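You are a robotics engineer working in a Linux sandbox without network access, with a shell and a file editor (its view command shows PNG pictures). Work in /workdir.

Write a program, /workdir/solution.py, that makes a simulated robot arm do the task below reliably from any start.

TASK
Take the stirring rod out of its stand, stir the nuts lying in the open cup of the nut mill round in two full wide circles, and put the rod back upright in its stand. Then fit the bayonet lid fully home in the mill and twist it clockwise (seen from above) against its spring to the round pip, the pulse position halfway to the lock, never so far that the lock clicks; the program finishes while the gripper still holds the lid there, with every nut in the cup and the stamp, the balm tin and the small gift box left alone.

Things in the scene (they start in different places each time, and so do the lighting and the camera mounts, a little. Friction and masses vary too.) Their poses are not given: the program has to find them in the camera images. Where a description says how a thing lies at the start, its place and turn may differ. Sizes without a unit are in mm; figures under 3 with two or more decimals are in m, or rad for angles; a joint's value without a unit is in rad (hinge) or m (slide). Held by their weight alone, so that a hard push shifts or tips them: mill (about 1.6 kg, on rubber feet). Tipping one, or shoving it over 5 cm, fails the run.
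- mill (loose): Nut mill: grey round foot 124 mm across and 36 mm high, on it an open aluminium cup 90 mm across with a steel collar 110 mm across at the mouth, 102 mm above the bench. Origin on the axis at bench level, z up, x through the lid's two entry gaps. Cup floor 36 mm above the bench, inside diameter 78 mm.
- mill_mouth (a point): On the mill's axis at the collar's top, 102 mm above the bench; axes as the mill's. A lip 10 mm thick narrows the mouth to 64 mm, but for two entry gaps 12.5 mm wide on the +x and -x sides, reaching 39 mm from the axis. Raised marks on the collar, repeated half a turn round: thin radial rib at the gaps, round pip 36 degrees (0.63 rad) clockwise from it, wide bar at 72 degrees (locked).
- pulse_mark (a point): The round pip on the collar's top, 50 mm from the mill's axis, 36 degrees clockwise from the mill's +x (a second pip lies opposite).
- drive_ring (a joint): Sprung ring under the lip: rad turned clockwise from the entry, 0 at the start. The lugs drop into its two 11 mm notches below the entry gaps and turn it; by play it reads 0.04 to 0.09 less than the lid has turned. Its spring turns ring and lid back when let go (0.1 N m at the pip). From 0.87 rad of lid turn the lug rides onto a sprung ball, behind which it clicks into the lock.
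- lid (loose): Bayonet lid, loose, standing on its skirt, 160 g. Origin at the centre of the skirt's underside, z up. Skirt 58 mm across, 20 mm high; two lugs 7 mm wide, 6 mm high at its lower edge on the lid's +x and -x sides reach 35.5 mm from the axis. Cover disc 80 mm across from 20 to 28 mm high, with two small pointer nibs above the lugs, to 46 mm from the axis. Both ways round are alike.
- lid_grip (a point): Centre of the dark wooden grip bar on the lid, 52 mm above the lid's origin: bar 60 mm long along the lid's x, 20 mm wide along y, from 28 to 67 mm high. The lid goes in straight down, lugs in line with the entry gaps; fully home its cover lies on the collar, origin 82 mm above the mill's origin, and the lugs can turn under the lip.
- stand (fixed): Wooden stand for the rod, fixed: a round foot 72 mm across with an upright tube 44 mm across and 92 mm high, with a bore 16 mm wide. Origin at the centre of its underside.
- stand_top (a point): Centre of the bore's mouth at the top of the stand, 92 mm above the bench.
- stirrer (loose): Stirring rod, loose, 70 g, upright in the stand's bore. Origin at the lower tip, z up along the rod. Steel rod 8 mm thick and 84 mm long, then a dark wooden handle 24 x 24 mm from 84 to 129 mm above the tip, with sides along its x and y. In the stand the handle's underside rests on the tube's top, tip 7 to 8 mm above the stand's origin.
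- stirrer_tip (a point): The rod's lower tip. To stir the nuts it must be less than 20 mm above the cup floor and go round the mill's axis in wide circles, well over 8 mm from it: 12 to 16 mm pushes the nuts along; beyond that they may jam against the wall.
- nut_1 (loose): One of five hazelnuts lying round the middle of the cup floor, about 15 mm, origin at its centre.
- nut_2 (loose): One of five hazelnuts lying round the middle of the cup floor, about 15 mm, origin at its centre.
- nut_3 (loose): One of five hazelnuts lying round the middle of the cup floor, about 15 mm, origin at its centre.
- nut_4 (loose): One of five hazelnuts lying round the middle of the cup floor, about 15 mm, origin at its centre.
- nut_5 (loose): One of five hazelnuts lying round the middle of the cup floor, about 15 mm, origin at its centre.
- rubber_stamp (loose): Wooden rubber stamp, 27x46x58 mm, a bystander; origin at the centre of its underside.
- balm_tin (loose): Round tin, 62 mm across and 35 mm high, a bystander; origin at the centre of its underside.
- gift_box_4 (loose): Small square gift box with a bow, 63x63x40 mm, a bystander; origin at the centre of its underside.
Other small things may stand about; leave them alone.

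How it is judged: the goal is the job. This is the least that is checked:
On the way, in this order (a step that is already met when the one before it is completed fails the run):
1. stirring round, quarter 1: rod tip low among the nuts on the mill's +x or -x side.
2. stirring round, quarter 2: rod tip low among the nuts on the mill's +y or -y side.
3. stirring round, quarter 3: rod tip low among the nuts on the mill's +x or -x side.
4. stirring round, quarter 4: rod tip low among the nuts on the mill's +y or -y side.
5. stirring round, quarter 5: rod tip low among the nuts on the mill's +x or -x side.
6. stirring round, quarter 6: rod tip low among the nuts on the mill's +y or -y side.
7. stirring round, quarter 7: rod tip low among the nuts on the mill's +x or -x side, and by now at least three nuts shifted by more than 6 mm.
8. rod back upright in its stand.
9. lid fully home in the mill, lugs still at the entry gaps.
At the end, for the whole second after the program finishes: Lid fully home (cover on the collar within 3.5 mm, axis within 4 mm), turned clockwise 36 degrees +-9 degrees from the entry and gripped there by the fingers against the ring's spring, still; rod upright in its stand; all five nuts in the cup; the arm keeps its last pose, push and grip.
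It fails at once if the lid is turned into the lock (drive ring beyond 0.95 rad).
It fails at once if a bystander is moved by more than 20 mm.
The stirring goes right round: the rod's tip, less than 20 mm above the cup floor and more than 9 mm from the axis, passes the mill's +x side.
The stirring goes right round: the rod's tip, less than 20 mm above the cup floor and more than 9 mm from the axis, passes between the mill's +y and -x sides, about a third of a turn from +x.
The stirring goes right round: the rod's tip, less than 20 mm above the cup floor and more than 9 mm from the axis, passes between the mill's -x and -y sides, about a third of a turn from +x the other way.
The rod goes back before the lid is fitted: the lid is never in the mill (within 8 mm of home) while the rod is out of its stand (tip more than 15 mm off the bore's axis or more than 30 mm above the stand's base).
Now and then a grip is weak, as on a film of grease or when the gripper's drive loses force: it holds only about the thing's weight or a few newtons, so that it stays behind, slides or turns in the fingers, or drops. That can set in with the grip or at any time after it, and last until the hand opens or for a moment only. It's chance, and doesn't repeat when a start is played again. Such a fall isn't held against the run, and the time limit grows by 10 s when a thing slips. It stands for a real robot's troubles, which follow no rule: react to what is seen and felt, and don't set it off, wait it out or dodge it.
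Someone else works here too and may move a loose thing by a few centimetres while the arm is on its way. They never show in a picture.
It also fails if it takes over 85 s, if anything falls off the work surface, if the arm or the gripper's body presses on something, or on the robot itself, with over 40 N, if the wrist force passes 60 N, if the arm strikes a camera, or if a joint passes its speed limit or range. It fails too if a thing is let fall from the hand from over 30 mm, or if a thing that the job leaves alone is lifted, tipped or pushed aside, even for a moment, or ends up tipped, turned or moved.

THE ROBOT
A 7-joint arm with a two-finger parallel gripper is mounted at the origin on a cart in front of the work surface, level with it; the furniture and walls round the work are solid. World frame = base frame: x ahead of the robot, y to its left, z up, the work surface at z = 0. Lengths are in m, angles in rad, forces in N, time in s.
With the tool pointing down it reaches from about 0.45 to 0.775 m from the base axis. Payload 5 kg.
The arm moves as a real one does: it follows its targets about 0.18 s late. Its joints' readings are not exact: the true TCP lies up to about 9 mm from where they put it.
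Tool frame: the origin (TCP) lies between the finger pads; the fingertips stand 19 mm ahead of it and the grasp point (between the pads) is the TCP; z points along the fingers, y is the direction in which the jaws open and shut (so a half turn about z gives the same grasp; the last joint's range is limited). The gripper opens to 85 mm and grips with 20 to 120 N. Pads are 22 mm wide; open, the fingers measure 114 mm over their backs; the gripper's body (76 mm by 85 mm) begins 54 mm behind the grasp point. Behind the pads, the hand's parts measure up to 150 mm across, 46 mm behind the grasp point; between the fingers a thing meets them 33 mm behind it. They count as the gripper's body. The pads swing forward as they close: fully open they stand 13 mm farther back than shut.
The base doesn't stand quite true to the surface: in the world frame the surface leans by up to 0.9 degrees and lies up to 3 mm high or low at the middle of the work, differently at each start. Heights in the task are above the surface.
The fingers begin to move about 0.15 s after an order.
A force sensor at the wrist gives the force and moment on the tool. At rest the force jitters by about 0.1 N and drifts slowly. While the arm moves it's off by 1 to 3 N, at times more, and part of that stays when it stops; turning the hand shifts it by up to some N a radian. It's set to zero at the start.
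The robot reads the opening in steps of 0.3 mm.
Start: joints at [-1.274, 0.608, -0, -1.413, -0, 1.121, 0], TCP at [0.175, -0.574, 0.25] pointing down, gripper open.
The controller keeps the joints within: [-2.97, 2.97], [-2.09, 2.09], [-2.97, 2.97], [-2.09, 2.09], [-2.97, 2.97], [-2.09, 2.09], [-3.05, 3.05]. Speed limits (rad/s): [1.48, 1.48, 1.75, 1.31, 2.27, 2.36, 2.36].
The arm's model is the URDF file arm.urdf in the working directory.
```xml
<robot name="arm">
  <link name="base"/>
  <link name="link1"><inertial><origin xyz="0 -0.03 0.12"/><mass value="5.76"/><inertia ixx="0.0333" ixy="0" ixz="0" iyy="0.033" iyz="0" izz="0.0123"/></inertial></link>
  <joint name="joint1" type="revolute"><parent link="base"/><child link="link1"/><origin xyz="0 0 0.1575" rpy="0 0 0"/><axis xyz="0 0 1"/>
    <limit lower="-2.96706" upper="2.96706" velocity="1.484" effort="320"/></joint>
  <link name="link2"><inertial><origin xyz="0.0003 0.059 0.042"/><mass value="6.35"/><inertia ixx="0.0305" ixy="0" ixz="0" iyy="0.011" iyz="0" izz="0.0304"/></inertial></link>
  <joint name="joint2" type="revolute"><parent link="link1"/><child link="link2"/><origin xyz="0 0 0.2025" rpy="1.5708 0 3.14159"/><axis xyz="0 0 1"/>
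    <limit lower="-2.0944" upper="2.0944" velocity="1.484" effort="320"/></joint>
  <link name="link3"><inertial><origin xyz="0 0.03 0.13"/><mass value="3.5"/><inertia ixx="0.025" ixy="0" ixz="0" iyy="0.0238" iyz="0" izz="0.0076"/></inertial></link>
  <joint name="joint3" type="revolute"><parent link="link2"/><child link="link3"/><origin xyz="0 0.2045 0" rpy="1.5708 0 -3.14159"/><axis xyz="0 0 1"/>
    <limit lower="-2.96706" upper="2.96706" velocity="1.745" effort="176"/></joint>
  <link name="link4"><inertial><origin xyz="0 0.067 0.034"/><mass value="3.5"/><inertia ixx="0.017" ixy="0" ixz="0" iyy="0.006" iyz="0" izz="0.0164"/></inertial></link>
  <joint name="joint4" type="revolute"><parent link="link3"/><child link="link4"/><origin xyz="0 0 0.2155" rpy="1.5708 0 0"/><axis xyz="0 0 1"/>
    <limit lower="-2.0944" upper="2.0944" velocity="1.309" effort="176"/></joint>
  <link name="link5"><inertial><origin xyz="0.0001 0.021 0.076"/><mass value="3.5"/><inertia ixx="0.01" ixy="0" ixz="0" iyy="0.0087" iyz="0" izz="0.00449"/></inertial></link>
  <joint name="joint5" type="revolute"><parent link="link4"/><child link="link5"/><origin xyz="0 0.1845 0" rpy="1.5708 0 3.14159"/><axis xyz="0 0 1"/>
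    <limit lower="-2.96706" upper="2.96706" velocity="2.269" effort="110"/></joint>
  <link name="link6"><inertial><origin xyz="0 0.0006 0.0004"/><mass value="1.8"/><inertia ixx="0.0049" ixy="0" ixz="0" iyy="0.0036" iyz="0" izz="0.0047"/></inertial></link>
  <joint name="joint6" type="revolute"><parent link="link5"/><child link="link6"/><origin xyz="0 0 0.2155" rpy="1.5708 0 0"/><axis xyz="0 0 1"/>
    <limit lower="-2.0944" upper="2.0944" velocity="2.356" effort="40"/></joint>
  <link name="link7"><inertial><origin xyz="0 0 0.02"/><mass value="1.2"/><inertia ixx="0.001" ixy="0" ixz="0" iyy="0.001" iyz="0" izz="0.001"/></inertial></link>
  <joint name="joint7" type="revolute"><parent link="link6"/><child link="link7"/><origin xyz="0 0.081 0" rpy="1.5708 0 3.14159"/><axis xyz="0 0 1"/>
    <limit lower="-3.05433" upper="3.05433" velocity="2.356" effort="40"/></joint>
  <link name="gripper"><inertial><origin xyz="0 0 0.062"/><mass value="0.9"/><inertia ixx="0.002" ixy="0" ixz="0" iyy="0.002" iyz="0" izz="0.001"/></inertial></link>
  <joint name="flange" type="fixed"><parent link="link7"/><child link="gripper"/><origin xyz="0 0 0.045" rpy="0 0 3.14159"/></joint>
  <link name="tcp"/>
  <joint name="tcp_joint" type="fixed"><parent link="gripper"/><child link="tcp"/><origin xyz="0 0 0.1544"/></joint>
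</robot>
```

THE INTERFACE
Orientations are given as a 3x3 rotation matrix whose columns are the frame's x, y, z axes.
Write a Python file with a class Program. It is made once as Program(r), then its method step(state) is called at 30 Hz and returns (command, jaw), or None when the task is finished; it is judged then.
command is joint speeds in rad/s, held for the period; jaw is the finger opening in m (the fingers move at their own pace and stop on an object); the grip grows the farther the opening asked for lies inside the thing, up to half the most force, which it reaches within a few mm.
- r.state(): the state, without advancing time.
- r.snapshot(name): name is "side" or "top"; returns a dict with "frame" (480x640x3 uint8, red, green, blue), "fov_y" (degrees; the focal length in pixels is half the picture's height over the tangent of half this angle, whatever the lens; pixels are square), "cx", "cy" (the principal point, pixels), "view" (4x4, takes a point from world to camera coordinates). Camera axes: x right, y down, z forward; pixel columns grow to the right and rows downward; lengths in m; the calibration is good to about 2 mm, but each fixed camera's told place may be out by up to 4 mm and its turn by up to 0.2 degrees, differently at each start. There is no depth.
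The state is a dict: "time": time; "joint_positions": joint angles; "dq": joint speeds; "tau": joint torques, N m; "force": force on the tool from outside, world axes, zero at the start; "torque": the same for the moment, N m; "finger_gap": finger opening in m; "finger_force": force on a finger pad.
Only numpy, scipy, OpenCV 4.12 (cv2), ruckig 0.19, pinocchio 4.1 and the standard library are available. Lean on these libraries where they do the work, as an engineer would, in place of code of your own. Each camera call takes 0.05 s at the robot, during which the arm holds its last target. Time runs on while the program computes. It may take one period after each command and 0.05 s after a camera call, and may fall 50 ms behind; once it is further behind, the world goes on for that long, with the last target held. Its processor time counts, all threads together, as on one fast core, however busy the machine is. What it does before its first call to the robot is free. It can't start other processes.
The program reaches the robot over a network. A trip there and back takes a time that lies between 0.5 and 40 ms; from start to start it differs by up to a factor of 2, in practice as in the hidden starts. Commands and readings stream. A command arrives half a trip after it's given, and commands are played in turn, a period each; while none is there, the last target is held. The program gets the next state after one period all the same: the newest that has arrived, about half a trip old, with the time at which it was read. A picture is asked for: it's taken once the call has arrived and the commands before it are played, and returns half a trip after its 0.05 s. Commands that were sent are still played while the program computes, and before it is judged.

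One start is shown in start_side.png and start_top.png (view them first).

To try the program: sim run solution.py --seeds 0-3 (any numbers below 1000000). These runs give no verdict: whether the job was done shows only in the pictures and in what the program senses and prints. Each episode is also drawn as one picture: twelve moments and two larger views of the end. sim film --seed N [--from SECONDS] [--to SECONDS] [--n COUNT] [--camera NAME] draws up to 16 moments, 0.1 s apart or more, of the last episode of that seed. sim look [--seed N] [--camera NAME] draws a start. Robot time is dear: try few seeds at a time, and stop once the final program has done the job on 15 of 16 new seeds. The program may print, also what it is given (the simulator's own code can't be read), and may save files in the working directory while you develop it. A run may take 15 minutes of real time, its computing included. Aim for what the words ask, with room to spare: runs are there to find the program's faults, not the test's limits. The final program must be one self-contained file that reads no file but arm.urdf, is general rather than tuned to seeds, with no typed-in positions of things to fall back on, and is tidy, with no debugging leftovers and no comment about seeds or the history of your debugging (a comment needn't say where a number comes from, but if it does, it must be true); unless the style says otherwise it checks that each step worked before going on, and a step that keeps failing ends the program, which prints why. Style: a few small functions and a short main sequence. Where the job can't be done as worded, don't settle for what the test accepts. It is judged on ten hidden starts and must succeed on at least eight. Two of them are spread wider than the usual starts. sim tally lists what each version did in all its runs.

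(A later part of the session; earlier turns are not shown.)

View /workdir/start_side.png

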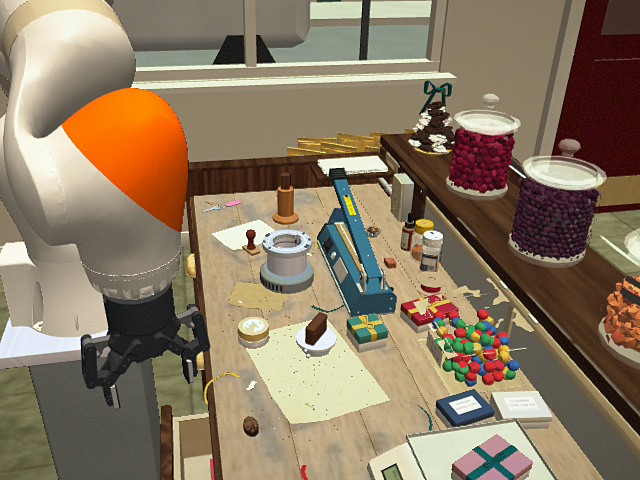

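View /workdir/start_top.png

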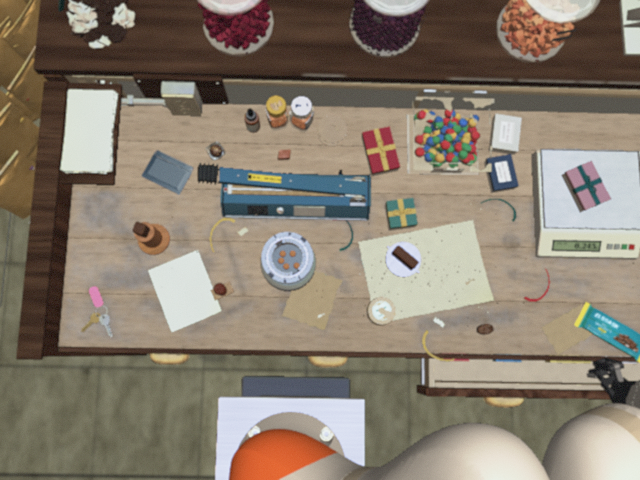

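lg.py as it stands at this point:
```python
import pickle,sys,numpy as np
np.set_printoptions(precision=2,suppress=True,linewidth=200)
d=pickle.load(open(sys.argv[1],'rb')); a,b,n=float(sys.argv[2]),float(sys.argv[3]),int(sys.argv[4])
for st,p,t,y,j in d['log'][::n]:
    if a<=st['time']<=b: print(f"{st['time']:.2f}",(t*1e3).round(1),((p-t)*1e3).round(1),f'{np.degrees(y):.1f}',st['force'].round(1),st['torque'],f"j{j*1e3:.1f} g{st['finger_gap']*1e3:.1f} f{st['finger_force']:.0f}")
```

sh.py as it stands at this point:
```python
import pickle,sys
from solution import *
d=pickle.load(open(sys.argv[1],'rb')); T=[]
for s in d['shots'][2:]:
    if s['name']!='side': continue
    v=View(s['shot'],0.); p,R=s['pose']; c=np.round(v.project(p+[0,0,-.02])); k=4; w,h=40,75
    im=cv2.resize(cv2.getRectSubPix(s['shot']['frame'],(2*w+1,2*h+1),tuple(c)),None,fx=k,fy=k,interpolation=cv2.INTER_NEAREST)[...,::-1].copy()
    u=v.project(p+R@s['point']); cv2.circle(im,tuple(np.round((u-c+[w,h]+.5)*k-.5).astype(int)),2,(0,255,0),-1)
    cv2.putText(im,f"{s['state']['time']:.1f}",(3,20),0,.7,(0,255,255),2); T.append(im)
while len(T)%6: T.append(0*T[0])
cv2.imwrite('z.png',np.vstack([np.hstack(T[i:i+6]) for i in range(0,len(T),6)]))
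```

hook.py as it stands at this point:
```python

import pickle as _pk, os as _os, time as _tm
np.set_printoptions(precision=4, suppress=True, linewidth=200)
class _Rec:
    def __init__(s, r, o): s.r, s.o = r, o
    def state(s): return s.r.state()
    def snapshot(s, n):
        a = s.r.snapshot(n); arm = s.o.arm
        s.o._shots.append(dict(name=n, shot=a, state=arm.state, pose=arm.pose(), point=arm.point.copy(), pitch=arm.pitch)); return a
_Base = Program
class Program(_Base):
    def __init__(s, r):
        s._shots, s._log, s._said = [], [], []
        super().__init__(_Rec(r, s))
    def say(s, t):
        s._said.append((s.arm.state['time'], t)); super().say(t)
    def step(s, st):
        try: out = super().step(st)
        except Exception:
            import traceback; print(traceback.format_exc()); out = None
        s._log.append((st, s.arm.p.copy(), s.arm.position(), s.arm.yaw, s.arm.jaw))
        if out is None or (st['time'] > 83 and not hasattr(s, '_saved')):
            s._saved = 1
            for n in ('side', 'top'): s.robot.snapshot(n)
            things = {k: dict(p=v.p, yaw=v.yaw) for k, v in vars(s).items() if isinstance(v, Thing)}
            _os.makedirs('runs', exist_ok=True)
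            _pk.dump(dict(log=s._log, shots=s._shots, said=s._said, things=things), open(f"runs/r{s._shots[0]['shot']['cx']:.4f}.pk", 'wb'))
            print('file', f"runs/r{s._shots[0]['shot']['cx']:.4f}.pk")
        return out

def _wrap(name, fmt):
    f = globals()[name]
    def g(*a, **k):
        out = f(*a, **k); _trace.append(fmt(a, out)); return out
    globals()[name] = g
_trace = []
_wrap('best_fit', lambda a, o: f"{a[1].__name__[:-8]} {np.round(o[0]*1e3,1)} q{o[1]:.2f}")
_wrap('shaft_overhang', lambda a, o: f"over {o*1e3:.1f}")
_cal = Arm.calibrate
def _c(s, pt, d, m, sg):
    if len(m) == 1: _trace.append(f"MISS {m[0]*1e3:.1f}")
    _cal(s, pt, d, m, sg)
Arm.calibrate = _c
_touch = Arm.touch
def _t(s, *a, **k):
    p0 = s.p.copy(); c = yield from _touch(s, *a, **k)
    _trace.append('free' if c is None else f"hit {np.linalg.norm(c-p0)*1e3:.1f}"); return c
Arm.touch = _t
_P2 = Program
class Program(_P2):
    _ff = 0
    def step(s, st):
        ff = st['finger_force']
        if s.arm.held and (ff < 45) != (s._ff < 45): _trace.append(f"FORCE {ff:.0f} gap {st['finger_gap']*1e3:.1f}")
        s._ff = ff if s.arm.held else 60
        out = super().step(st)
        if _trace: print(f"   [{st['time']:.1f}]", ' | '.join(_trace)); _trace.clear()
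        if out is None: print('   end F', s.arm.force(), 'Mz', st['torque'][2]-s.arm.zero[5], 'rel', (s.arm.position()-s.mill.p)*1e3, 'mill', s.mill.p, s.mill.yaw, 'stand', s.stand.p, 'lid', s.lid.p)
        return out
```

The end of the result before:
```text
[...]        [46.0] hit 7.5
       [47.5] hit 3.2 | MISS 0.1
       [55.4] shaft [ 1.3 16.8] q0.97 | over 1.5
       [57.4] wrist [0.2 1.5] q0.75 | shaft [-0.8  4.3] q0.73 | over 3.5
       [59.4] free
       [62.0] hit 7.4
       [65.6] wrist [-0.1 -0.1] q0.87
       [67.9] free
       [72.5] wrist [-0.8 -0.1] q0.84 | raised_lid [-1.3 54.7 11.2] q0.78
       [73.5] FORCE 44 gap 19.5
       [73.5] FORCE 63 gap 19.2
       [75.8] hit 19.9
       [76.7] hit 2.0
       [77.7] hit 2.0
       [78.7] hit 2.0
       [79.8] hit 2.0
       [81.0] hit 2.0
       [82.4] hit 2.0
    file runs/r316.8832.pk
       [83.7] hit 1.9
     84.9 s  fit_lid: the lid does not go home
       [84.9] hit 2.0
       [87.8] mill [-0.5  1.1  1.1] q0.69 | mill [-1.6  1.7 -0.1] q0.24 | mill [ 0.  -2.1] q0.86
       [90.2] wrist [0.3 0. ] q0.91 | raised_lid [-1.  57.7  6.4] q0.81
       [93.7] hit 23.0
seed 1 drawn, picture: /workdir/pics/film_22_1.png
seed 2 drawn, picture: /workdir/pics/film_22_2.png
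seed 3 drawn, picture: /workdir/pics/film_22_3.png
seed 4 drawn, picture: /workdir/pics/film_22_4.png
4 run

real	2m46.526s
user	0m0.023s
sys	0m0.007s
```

```bash
cd /workdir; cp runs/r316.8832.pk runs/s4a.pk; sed -i "s/s._shots\[0\]\['shot'\]\['cx'\]:.4f/s._shots[0]['shot']['view'][0,3]*1e4:.0f/g" hook.py; python lg.py runs/s4a.pk 3.0 4.3 1;python lg.py runs/s4a.pk 4.3 10.3 4; python lg.py runs/s4a.pk 27.5 30 4;  python lg.py runs/s4a.pk 73.2 76.2 2; python sh.py runs/s4a.pk
```

View /workdir/z.png

View /workdir/pics/film_22_2.png

```text
3.00 [ 485.9 -234.7  177. ] [  1.8  -0.1 -10. ] 10.4 [0.2 0.4 0.6] [ 0.01 -0.01  0.  ] j0.0 g0.0 f0
3.03 [ 486.1 -234.8  176. ] [  2.1  -0.1 -11.5] 10.4 [-0.1  0.1  0.7] [ 0.02 -0.01  0.  ] j0.0 g0.0 f0
3.07 [ 486.4 -234.8  174.7] [  2.2  -0.  -12.1] 10.4 [ 0.4 -0.2  0.3] [-0.   -0.01 -0.  ] j0.0 g0.0 f0
3.10 [ 486.7 -234.8  173. ] [  2.1  -0.  -11.5] 10.4 [-0.1  0.1  0.6] [ 0.02 -0.01  0.  ] j0.0 g0.0 f0
3.13 [ 487.  -234.9  171.1] [  1.8  -0.  -10. ] 10.4 [0.3 1.1 1. ] [ 0.01 -0.01  0.01] j0.0 g0.0 f0
3.17 [ 487.4 -234.8  169.1] [ 1.4 -0.1 -8.1] 10.4 [ 1.  -0.2  0.5] [ 0.02 -0.03 -0.  ] j0.0 g0.0 f0
3.20 [ 487.7 -234.8  167.3] [ 1.1 -0.  -6.2] 10.4 [ 1.4 -0.1 -0.4] [ 0.   -0.04  0.  ] j0.0 g0.0 f0
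3.23 [ 487.9 -234.8  165.6] [ 0.9 -0.  -4.6] 10.4 [ 1.1  0.1 -0.9] [ 0.01 -0.04  0.01] j0.0 g0.0 f0
3.27 [ 488.2 -234.8  164.4] [ 0.7 -0.  -3.3] 10.4 [ 1.2  0.  -0.7] [ 0.02 -0.03  0.01] j0.0 g0.0 f0
3.30 [ 488.3 -234.9  163.4] [ 0.5 -0.  -2.3] 10.4 [1.1 0.1 0.1] [ 0.03 -0.03 -0.01] j0.0 g0.0 f0
3.33 [ 488.5 -234.8  162.7] [ 0.4 -0.1 -1.6] 10.4 [1.1 0.  0.2] [-0.01 -0.03 -0.  ] j0.0 g0.0 f0
3.37 [ 488.6 -234.9  162.2] [ 0.3 -0.  -1.2] 10.4 [1.2 0.4 0.2] [ 0.   -0.01  0.  ] j0.0 g0.0 f0
3.40 [ 488.6 -234.9  161.8] [ 0.2 -0.  -0.8] 10.4 [1.1 0.1 0.1] [ 0.03 -0.03  0.01] j0.0 g0.0 f0
3.43 [ 488.7 -234.9  161.6] [ 0.1 -0.  -0.6] 10.4 [ 1.2 -0.2 -0.1] [ 0.01 -0.06  0.02] j0.0 g0.0 f0
3.47 [ 488.7 -234.9  161.4] [ 0.1  0.  -0.4] 10.4 [ 1.1 -0.  -0.1] [ 0.01 -0.03  0.02] j0.0 g0.0 f0
3.50 [ 488.8 -234.9  161.3] [ 0.1  0.  -0.3] 10.4 [1.  0.1 0.1] [-0.   -0.03  0.01] j0.0 g0.0 f0
3.53 [ 488.8 -234.9  161.2] [ 0.1 -0.  -0.4] 10.4 [0.8 0.2 0.3] [ 0.01 -0.04  0.01] j0.0 g0.0 f0
3.57 [ 488.8 -234.9  161.2] [ 0.  -0.  -0.6] 10.4 [1.1 0.2 0.4] [ 0.02 -0.05 -0.  ] j0.0 g0.0 f0
3.60 [ 488.8 -234.9  161.1] [ 0.  -0.  -0.8] 10.4 [1.2 0.1 0.2] [ 0.   -0.04  0.  ] j0.0 g0.0 f0
3.63 [ 488.8 -234.9  161.1] [ 0.  0. -1.] 10.4 [1.1 0.  0.2] [ 0.02 -0.04  0.01] j0.0 g0.0 f0
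3.67 [ 488.8 -234.9  161. ] [ 0.   0.  -1.1] 10.4 [0.8 0.1 0. ] [ 0.01 -0.04  0.02] j0.0 g0.0 f0
3.70 [ 488.8 -234.9  160.8] [ 0.   0.  -1.2] 10.4 [0.9 0.2 0.3] [ 0.   -0.04  0.01] j0.0 g0.0 f0
3.73 [ 488.8 -234.8  160.7] [ 0.  -0.  -1.2] 10.4 [1.  0.  0.5] [ 0.02 -0.03  0.  ] j0.0 g0.0 f0
3.77 [ 488.8 -234.9  160.5] [ 0.   0.  -1.3] 10.4 [0.9 0.3 0.2] [ 0.01 -0.04  0.02] j0.0 g0.0 f0
3.80 [ 488.8 -234.9  160.3] [ 0.   0.  -1.4] 10.4 [0.6 0.1 0.2] [ 0.01 -0.02 -0.01] j0.0 g0.0 f0
3.83 [ 488.8 -234.9  160.1] [ 0.  -0.  -1.4] 10.4 [0.7 0.3 0.4] [ 0.01 -0.02 -0.  ] j0.0 g0.0 f0
3.87 [ 488.8 -234.9  159.9] [ 0.   0.  -1.4] 10.4 [0.5 0.2 1.7] [ 0.02 -0.02  0.01] j0.0 g0.0 f1
3.90 [ 488.9 -234.9  159.8] [0. 0. 1.] 10.4 [-1.   1.4 12.2] [ 0.24  0.34 -0.01] j0.0 g-0.0 f6
3.93 [ 488.9 -234.9  159.7] [-0.1  0.   1.1] 10.4 [-2.1  2.  18.4] [0.41 0.64 0.  ] j0.0 g-0.0 f9
3.97 [ 488.9 -234.9  159.7] [-0.1 -0.   1.1] 10.4 [-2.6  2.3 19.4] [ 0.47  0.76 -0.01] j0.0 g-0.0 f10
4.00 [ 488.9 -234.9  159.8] [-0.1 -0.   0.9] 10.4 [-0.9  0.8  7.9] [0.15 0.33 0.01] j0.0 g-0.0 f4
4.03 [ 490.9 -226.3  154.3] [-0.  -0.   0.9] 10.4 [0.4 0.2 0.4] [ 0.02  0.02 -0.  ] j0.0 g-0.0 f0
4.07 [ 490.9 -226.3  154.4] [-0.1 -0.4  0.8] 10.4 [ 0.4  0.2 -0.3] [ 0.04 -0.02  0.  ] j0.0 g0.0 f0
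4.10 [ 490.9 -226.3  154.7] [-0.3 -1.4  0.8] 10.4 [ 0.7  0.1 -0.2] [ 0.   -0.03 -0.  ] j0.0 g0.0 f0
4.13 [ 490.9 -226.3  154.7] [-0.7 -2.9  1.1] 10.4 [ 0.8 -0.1  0. ] [ 0.03 -0.03  0.02] j0.0 g0.0 f0
4.17 [ 490.8 -226.4  154.9] [-1.1 -4.6  1.3] 10.4 [ 0.5 -0.2  0.3] [ 0.04 -0.03  0.  ] j0.0 g0.0 f0
4.20 [ 490.8 -226.7  155. ] [-1.4 -6.   1.5] 10.4 [ 0.8  0.5 -0. ] [ 0.03 -0.02  0.02] j0.0 g0.0 f0
4.23 [ 490.7 -227.1  155.2] [-1.6 -6.9  1.7] 10.4 [ 1.1  0.5 -0.1] [ 0.03 -0.03  0.01] j0.0 g0.0 f0
4.27 [ 490.5 -227.9  155.4] [-1.6 -6.8  1.6] 10.4 [ 0.6  0.5 -0.8] [ 0.03 -0.02 -0.02] j0.0 g0.0 f0
4.30 [ 490.3 -228.9  155.7] [-1.4 -6.   1.4] 10.4 [ 0.9  0.1 -1.1] [ 0.02 -0.03  0.01] j0.0 g0.0 f0
4.30 [ 490.3 -228.9  155.7] [-1.4 -6.   1.4] 10.4 [ 0.9  0.1 -1.1] [ 0.02 -0.03  0.01] j0.0 g0.0 f0
4.43 [ 489.3 -233.   156.6] [-0.4 -1.9  0.4] 10.4 [ 0.7 -0.5  0.1] [-0.   -0.03  0.  ] j50.0 g0.0 f0
4.57 [ 488.9 -234.5  157. ] [-0.1 -0.4  0.1] 10.4 [ 0.5  0.4 -0.2] [ 0.02 -0.03  0.02] j50.0 g1.5 f0
4.70 [ 488.8 -234.8  157. ] [ 0.  -0.1  0. ] 10.4 [0.7 0.1 0.1] [ 0.01 -0.02  0.01] j50.0 g20.7 f0
4.83 [ 488.8 -234.9  157.1] [ 0.  0. -0.] 10.4 [ 0.7  0.2 -0. ] [ 0.01 -0.02 -0.  ] j50.0 g40.9 f0
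4.97 [ 488.8 -234.9  157. ] [ 0.   0.  -3.1] 10.4 [0.5 0.3 0. ] [ 0.03 -0.02 -0.01] j50.0 g50.0 f0
5.10 [ 488.9 -235.   155.2] [ -0.    0.1 -13.6] 10.4 [0.7 0.8 0.6] [ 0.03 -0.04  0.  ] j50.0 g50.0 f0
5.23 [ 488.9 -234.9  146.9] [ -0.1   0.1 -18.7] 10.4 [ 1.1 -0.3 -0.3] [ 0.   -0.04  0.01] j50.0 g50.0 f0
5.37 [ 488.9 -234.9  134.9] [ -0.1   0.1 -18.9] 10.4 [-0.6  0.6  0.1] [ 0.02 -0.01  0.  ] j50.0 g50.0 f0
5.50 [ 488.8 -234.9  122.6] [-0.   0.  -9.6] 10.4 [ 0.7  0.  -0.9] [ 0.01 -0.02  0.01] j50.0 g50.0 f0
5.63 [ 488.8 -234.9  115.6] [ 0.1 -0.  -2.6] 10.4 [ 0.8  0.4 -0.5] [ 0.02 -0.03 -0.01] j50.0 g50.0 f0
5.77 [ 488.8 -234.9  113.7] [ 0.  -0.  -0.6] 10.4 [0.5 0.1 0. ] [ 0.02 -0.04  0.01] j50.0 g50.0 f0
5.90 [ 488.8 -234.9  113.2] [ 0.  -0.  -0.1] 10.4 [ 0.5 -0.   0.1] [ 0.02 -0.02 -0.  ] j44.7 g50.0 f0
6.03 [ 488.8 -234.9  113.1] [ 0.  0. -0.] 10.4 [0.7 0.  0.1] [ 0.02 -0.02 -0.  ] j34.0 g48.5 f0
6.17 [ 488.8 -234.9  113.1] [ 0.  0. -0.] 10.4 [ 0.5  0.3 -0.1] [ 0.01 -0.04  0.02] j28.3 g38.1 f0
6.30 [ 488.8 -234.9  113. ] [ 0. -0.  0.] 10.4 [0.5 0.2 0. ] [ 0.02 -0.02 -0.01] j24.3 g29.6 f0
6.43 [ 488.8 -234.9  113.1] [ 0. -0. -0.] 10.4 [ 0.5 -0.1  1.8] [-0.01 -0.01 -0.  ] j18.7 g25.6 f4
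6.57 [ 488.9 -234.9  113.2] [-0.1  0.  -0.1] 10.4 [-0.2  0.7  6.2] [ 0.07  0.11 -0.  ] j10.7 g24.1 f57
6.70 [ 488.9 -234.9  113.2] [-0.   0.  -0.1] 10.4 [0.  0.4 4.9] [ 0.05  0.07 -0.01] j10.7 g24.1 f57
6.83 [ 488.9 -234.9    6.2] [-0.1  0.   0.4] 10.4 [0.3 0.2 3.2] [0.04 0.01 0.  ] j10.7 g24.1 f57
6.97 [ 488.8 -234.9    6.5] [ 0.  -0.   9.7] 10.4 [ 0.8 -0.  -1.4] [-0.   -0.01  0.01] j10.7 g24.1 f57
7.10 [ 488.6 -234.8   12.1] [ 0.2 -0.1 24.6] 10.4 [ 0.2 -0.2 -2.6] [ 0.03 -0.02 -0.01] j10.7 g24.1 f57
7.23 [ 488.7 -234.9   27.4] [ 0.1  0.1 30.7] 10.4 [ 0.2 -0.5 -1.4] [ 0.02 -0.03  0.01] j10.7 g24.1 f57
7.37 [ 489.  -234.9   47.2] [-0.1  0.1 32.2] 10.4 [ 0.8 -0.3 -1.3] [-0.01 -0.02  0.  ] j10.7 g24.1 f57
7.50 [ 489.  -235.    68.1] [-0.2  0.1 28.5] 10.4 [-0.1 -0.3 -0.3] [ 0.02 -0.03  0.  ] j10.7 g24.1 f57
7.63 [ 489.1 -235.    86.9] [-0.2  0.2 13.3] 10.4 [0.3 0.8 0.5] [ 0.01 -0.03  0.01] j10.7 g24.1 f57
7.77 [ 488.9 -235.    96.6] [-0.1  0.1  5. ] 10.4 [ 0.9 -0.3  0.2] [ 0.02 -0.03  0.01] j10.7 g24.1 f57
7.90 [ 488.8 -234.9  100.2] [ 0.   0.  14.5] 10.4 [ 1.2  0.7 -1.7] [ 0.02 -0.02 -0.  ] j10.7 g24.1 f57
8.03 [ 488.7 -234.9  108.9] [ 0.1 -0.  24.9] 10.4 [ 0.8  0.7 -1.4] [ 0.02 -0.   -0.  ] j10.7 g24.1 f57
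8.17 [ 488.8 -234.9  124.5] [-2.8  1.4 17.3] 9.5 [ 0.6 -1.3 -0.3] [ 0.01 -0.02 -0.  ] j10.7 g24.1 f57
8.30 [ 487.3 -234.2  136.5] [-11.9   5.8   5.5] 4.3 [1.6 0.4 0.7] [ 0.01 -0.06  0.  ] j10.7 g24.1 f57
8.43 [ 480.  -230.7  140.7] [-16.    7.7   1.3] -5.8 [-0.2 -0.2 -0.7] [-0.02 -0.06  0.02] j10.7 g24.1 f57
8.57 [ 469.7 -225.7  141.7] [-17.1   8.2   0.3] -17.5 [-0.8 -0.1 -1.6] [ 0.01 -0.02  0.01] j10.7 g24.1 f57
8.70 [ 458.6 -220.4  141.9] [-17.3   8.3   0.1] -25.7 [ 0.8  0.1 -1.1] [ 0.02 -0.01 -0.  ] j10.7 g24.1 f57
8.83 [ 447.3 -214.9  142. ] [-12.9   9.6   0. ] -29.3 [ 0.4  1.3 -1.4] [-0.   -0.01  0.  ] j10.7 g24.1 f57
8.97 [ 438.6 -208.7  142.1] [ 1.2 20.2 -0.1] -31.0 [ 1.  -0.3 -1. ] [-0.03  0.07 -0.01] j10.7 g24.1 f57
9.10 [ 438.6 -196.2  142. ] [12.  40.5 -0. ] -31.0 [-0.  -2.1  0.4] [-0.1   0.04 -0.  ] j10.7 g24.1 f57
9.23 [ 446.3 -171.   142. ] [16.4 63.2  0. ] -29.1 [ 0.7 -3.2 -1.1] [-0.07  0.01 -0.01] j10.7 g24.1 f57
9.37 [ 457.6 -131.2  142. ] [12.3 73.6  0. ] -27.1 [ 1.6 -0.9 -0.2] [-0.06 -0.02 -0.02] j10.7 g24.1 f57
9.50 [466.9 -83.7 142. ] [ 4.3 63.   0. ] -26.7 [ 1.3  0.1 -1. ] [ 0.06 -0.04 -0.  ] j10.7 g24.1 f57
9.63 [470.7 -41.7 142. ] [-0.8 41.1 -0. ] -28.2 [ 1.8  2.2 -0.1] [ 0.11 -0.06  0.  ] j10.7 g24.1 f57
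9.77 [470.7 -13.5 141.9] [-2.2 17.6 -2. ] -29.0 [0.2 1.9 0.3] [ 0.14 -0.01  0.  ] j10.7 g24.1 f57
9.90 [469.3  -0.7 140.8] [-0.9  4.8 -0.9] -29.0 [-1.1  0.7 -0.6] [0.08 0.01 0.  ] j10.7 g24.1 f57
10.03 [468.6   2.9 140. ] [-0.2  1.1 -0.2] -29.0 [-0.1  0.1 -1.2] [ 0.02 -0.   -0.01] j10.7 g24.1 f57
10.17 [468.4   3.8 139.9] [ 0.   0.3 -0. ] -29.0 [ 0.3 -0.  -0.8] [ 0.01 -0.01 -0.01] j10.7 g24.1 f57
27.52 [ 488.7 -234.9   18.6] [ 0.1 -0.  -6.5] -11.5 [ 0.5 -0.2 -1.5] [ 0.   -0.02 -0.  ] j10.7 g24.1 f57
27.66 [ 488.7 -234.8   13.7] [ 0.1 -0.1 -1.6] -11.5 [-0.1 -0.2 -0.7] [ 0.   -0.02  0.  ] j10.7 g24.1 f57
27.79 [ 488.8 -234.9   12.4] [ 0.1 -0.  -0.4] -11.5 [ 0.5 -0.1 -1. ] [ 0.02 -0.02 -0.  ] j10.7 g24.1 f57
27.93 [ 488.8 -234.9   12.1] [ 0.1 -0.  -0.9] -11.5 [ 0.4  0.1 -0.6] [-0.   -0.02  0.01] j10.7 g24.1 f57
28.06 [ 488.8 -234.9   11.6] [-0.   0.  -1.4] -11.5 [ 0.2  0.1 -0.9] [ 0.01 -0.01  0.02] j10.7 g24.1 f57
28.19 [ 488.8 -234.9   10.7] [ 0.1  0.  -1.5] -11.5 [ 0.2  0.  -1. ] [ 0.   -0.02  0.  ] j10.7 g24.1 f57
28.32 [ 488.8 -234.9    9.6] [ 0.1 -0.  -1.6] -11.5 [ 0.4 -0.5 -0.7] [ 0.   -0.03  0.  ] j10.7 g24.1 f57
28.46 [ 488.8 -234.9    8.6] [ 0.   0.1 -1.6] -11.5 [ 0.5 -0.3 -0.6] [0.01 0.   0.02] j10.7 g24.1 f57
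28.59 [ 488.8 -234.9    7.5] [ 0.  -0.  -1.6] -11.5 [ 0.4  0.  -0.7] [-0.01  0.    0.01] j10.7 g24.1 f57
28.73 [ 488.8 -234.9    6.5] [ 0.1  0.  -1.6] -11.5 [ 0.3 -0.5 -0.4] [ 0.01 -0.03 -0.  ] j10.7 g24.1 f57
28.86 [ 488.8 -234.9    5.4] [ 0.  -0.  -1.6] -11.5 [ 0.5  0.1 -0.7] [ 0.01 -0.02  0.01] j10.7 g24.1 f57
28.99 [ 488.8 -234.9    4.3] [ 0.  -0.  -1.6] -11.5 [ 0.1  0.3 -0.8] [ 0.01 -0.01 -0.01] j10.7 g24.1 f57
29.12 [ 488.8 -234.9    3.3] [ 0.  -0.  -1.6] -11.5 [ 0.4  0.6 -0.9] [ 0.02 -0.04  0.01] j10.7 g24.1 f57
29.26 [ 488.8 -234.9    2.2] [ 0.1  0.  -1.6] -11.5 [ 0.1 -0.2 -1.1] [ 0.02 -0.    0.01] j10.7 g24.1 f57
29.39 [ 488.8 -234.9    1.1] [ 0.1 -0.  -1.1] -11.5 [ 0.5  0.2 -0.7] [ 0.02 -0.03  0.03] j10.7 g24.1 f57
29.52 [ 486.5 -234.4  120.9] [ 0.  -0.  -0.3] -11.5 [ 0.1 -0.2 -1.1] [-0.   -0.01  0.02] j50.0 g24.1 f57
29.66 [ 486.5 -234.3  120.7] [ 0.  -0.1 -0. ] -11.5 [ 0.1 -0.  -1.1] [-0.01 -0.01  0.  ] j50.0 g24.1 f57
29.79 [ 486.5 -234.4  120.6] [ 0.  0. -0.] -11.5 [ 0.3  0.  -0. ] [ 0.01 -0.01 -0.01] j50.0 g40.0 f0
29.93 [ 486.5 -234.4  120.6] [ 0.  -0.   3.2] -11.5 [ 0.2 -0.2 -0.3] [ 0.02 -0.01  0.01] j50.0 g50.0 f0
73.22 [467.8   4.2 106.4] [ 0.6 -0.2 -2.6] -29.0 [ 0.6  0.1 -2.1] [ 0.01 -0.02 -0.02] j7.0 g19.2 f59
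73.28 [468.    4.1 105.1] [ 0.4 -0.1 -1.2] -29.0 [ 0.6  0.4 -1.7] [ 0.01 -0.01 -0.  ] j7.0 g19.2 f59
73.35 [468.2   4.1 104.5] [ 0.2 -0.  -0.6] -29.0 [ 0.6  0.1 -2. ] [ 0.02 -0.01  0.  ] j7.0 g19.2 f59
73.42 [468.3   4.1 104.1] [ 0.1 -0.  -0.3] -29.0 [ 0.5  0.1 -1.4] [ 0.03 -0.02  0.  ] j7.0 g19.2 f59
73.48 [468.3   4.  104. ] [ 0.1  0.  -0.8] -29.0 [ 0.5  0.2 -1.3] [ 0.01 -0.01  0.  ] j7.0 g19.8 f16
73.55 [468.3   4.  103.8] [ 0.1  0.  -1.3] -29.0 [ 0.3 -0.  -1.7] [0.02 0.03 0.  ] j7.0 g19.2 f63
73.62 [468.4   4.  103.6] [ 0.   0.  -1.7] -29.0 [ 0.6  0.3 -1.2] [ 0.01 -0.02  0.01] j7.0 g19.2 f63
73.68 [468.4   4.  103. ] [ 0.   0.  -1.8] -29.0 [ 0.1 -0.1 -1.4] [-0.   -0.02 -0.  ] j7.0 g19.2 f63
73.75 [468.4   4.  102.5] [ 0.   0.  -1.9] -29.0 [ 0.4  0.5 -1.1] [ 0.02 -0.01 -0.  ] j7.0 g19.2 f63
73.82 [468.3   4.  101.8] [ 0.1 -0.  -1.9] -29.0 [ 0.1 -0.1 -1.2] [0.01 0.01 0.  ] j7.0 g19.2 f63
73.88 [468.3   4.  101.2] [ 0.1 -0.  -2. ] -29.0 [ 0.1 -0.2 -1. ] [ 0.   -0.01 -0.  ] j7.0 g19.2 f63
73.95 [468.3   4.  100.5] [ 0.1  0.  -2. ] -29.0 [-0.1 -0.  -1.2] [ 0.01 -0.    0.02] j7.0 g19.2 f63
74.02 [468.4   4.   99.9] [ 0.  0. -2.] -29.0 [-0.1  0.3 -1.4] [0.01 0.01 0.01] j7.0 g19.2 f63
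74.08 [468.3   4.   99.2] [ 0.1 -0.  -2. ] -29.0 [ 0.6  0.  -1.4] [ 0.02  0.   -0.01] j7.0 g19.2 f63
74.15 [468.4   4.   98.5] [ 0.  0. -2.] -29.0 [ 0.1 -0.1 -1.1] [ 0.02 -0.   -0.  ] j7.0 g19.2 f63
74.22 [468.3   4.   97.9] [ 0.1  0.  -2. ] -29.0 [ 0.2  0.1 -1.2] [0.02 0.01 0.01] j7.0 g19.2 f63
74.28 [468.3   4.   97.2] [ 0.1 -0.  -2. ] -29.0 [ 0.2  0.1 -1.3] [ 0.03 -0.   -0.  ] j7.0 g19.2 f63
74.35 [468.3   4.   96.5] [ 0.1  0.  -2. ] -29.0 [-0.1  0.  -1.5] [ 0.    0.02 -0.  ] j7.0 g19.2 f63
74.42 [468.3   4.   95.9] [ 0.1  0.  -2. ] -29.0 [ 0.  -0.  -1.4] [0.01 0.01 0.01] j7.0 g19.2 f63
74.48 [468.3   4.   95.2] [ 0.1  0.  -2. ] -29.0 [ 0.2 -0.5 -1.5] [ 0.    0.01 -0.01] j7.0 g19.2 f63
74.55 [468.3   4.   94.5] [ 0.1  0.  -2. ] -29.0 [ 0.4 -0.1 -1.5] [ 0.02 -0.01 -0.01] j7.0 g19.2 f63
74.62 [468.3   4.   93.9] [ 0.1  0.  -2. ] -29.0 [ 0.3  0.1 -1.5] [ 0.01 -0.01 -0.01] j7.0 g19.2 f63
74.68 [468.4   4.   93.2] [ 0.  0. -2.] -29.0 [ 0.6  0.3 -1.5] [ 0.01 -0.02  0.01] j7.0 g19.2 f63
74.75 [468.3   4.   92.5] [ 0.1  0.  -2. ] -29.0 [ 0.   0.4 -1.3] [ 0.01  0.   -0.01] j7.0 g19.2 f63
74.82 [468.3   4.   91.9] [ 0.1 -0.  -2. ] -29.0 [ 0.3  0.2 -1.2] [ 0.01 -0.   -0.02] j7.0 g19.2 f63
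74.88 [468.3   4.   91.2] [ 0.1  0.  -2. ] -29.0 [ 0.7  0.1 -1.7] [ 0. -0.  0.] j7.0 g19.2 f63
74.95 [468.3   4.   90.5] [ 0.1  0.  -2. ] -29.0 [ 0.5  0.  -1.4] [ 0.03 -0.01 -0.01] j7.0 g19.2 f63
75.02 [468.3   4.1  89.9] [ 0.1 -0.  -2. ] -29.0 [-0.   0.4 -1.5] [ 0.   -0.01  0.01] j7.0 g19.2 f63
75.08 [468.4   4.   89.2] [ 0.  0. -2.] -29.0 [ 0.4  0.1 -1.4] [ 0.02  0.01 -0.  ] j7.0 g19.2 f63
75.15 [468.3   4.   88.5] [ 0.1  0.  -2. ] -29.0 [ 0.2 -0.3 -1.2] [ 0.03 -0.01 -0.01] j7.0 g19.2 f63
75.22 [468.3   4.   87.9] [ 0.1  0.  -2. ] -29.0 [ 0.1 -0.4 -1.6] [ 0.   -0.    0.01] j7.0 g19.2 f63
75.28 [468.4   4.1  87.2] [ 0. -0. -2.] -29.0 [ 0.4 -0.1 -1.4] [-0.   -0.   -0.01] j7.0 g19.2 f63
75.35 [468.3   4.   86.5] [ 0.1 -0.  -2. ] -29.0 [ 0.3 -0.2 -1.6] [ 0.01 -0.01  0.01] j7.0 g19.2 f63
75.42 [468.4   4.   85.9] [ 0.  0. -2.] -29.0 [ 0.2 -0.4 -1.4] [ 0.03 -0.01 -0.  ] j7.0 g19.2 f63
75.48 [468.3   4.   85.2] [ 0.1  0.  -2. ] -29.0 [ 0.2  0.1 -1.6] [ 0.03 -0.01 -0.  ] j7.0 g19.2 f63
75.55 [468.3   4.   84.5] [ 0.1  0.  -2. ] -29.0 [ 0.1  0.2 -1.3] [ 0.01 -0.01 -0.02] j7.0 g19.2 f63
75.62 [468.4   4.   83.9] [0. 0. 1.] -29.0 [ 0.2  0.8 11.3] [-0.12  0.43 -0.02] j7.0 g19.2 f65
75.68 [468.5   4.1  83.7] [-0.2 -0.   1.2] -29.0 [-4.   0.5 29.6] [-0.4   1.55 -0.04] j7.0 g19.2 f68
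75.75 [468.5   4.   84. ] [-0.1 -0.   1. ] -29.0 [-0.4 -0.3  5.3] [-0.14  0.45 -0.02] j7.0 g19.2 f64
75.82 [468.3   4.   84.3] [0.3 0.4 1.2] -29.0 [ 0.3 -0.1 -1.6] [ 0.01  0.01 -0.  ] j7.0 g19.2 f63
75.88 [468.4   4.   84.6] [0.8 1.4 1.1] -29.0 [ 0.3 -0.1 -1.7] [ 0.01  0.02 -0.01] j7.0 g19.2 f63
75.95 [468.5   4.3  85. ] [0.9 1.5 0.9] -29.0 [ 0.1 -0.3 -1.2] [0.   0.01 0.03] j7.0 g19.2 f63
76.02 [468.7   4.8  85.3] [0.6 1.  0.6] -29.0 [ 0.1 -0.3 -1.5] [ 0.02 -0.   -0.  ] j7.0 g19.2 f63
76.08 [469.    5.2  85.6] [0.4 0.6 0.3] -29.0 [ 0.5  0.1 -1.4] [ 0.01 -0.01 -0.01] j7.0 g19.2 f63
76.15 [469.2   5.5  85.8] [0.2 0.3 0.2] -29.0 [ 0.4 -0.3 -1.7] [ 0.02 -0.01 -0.  ] j7.0 g19.2 f63
```

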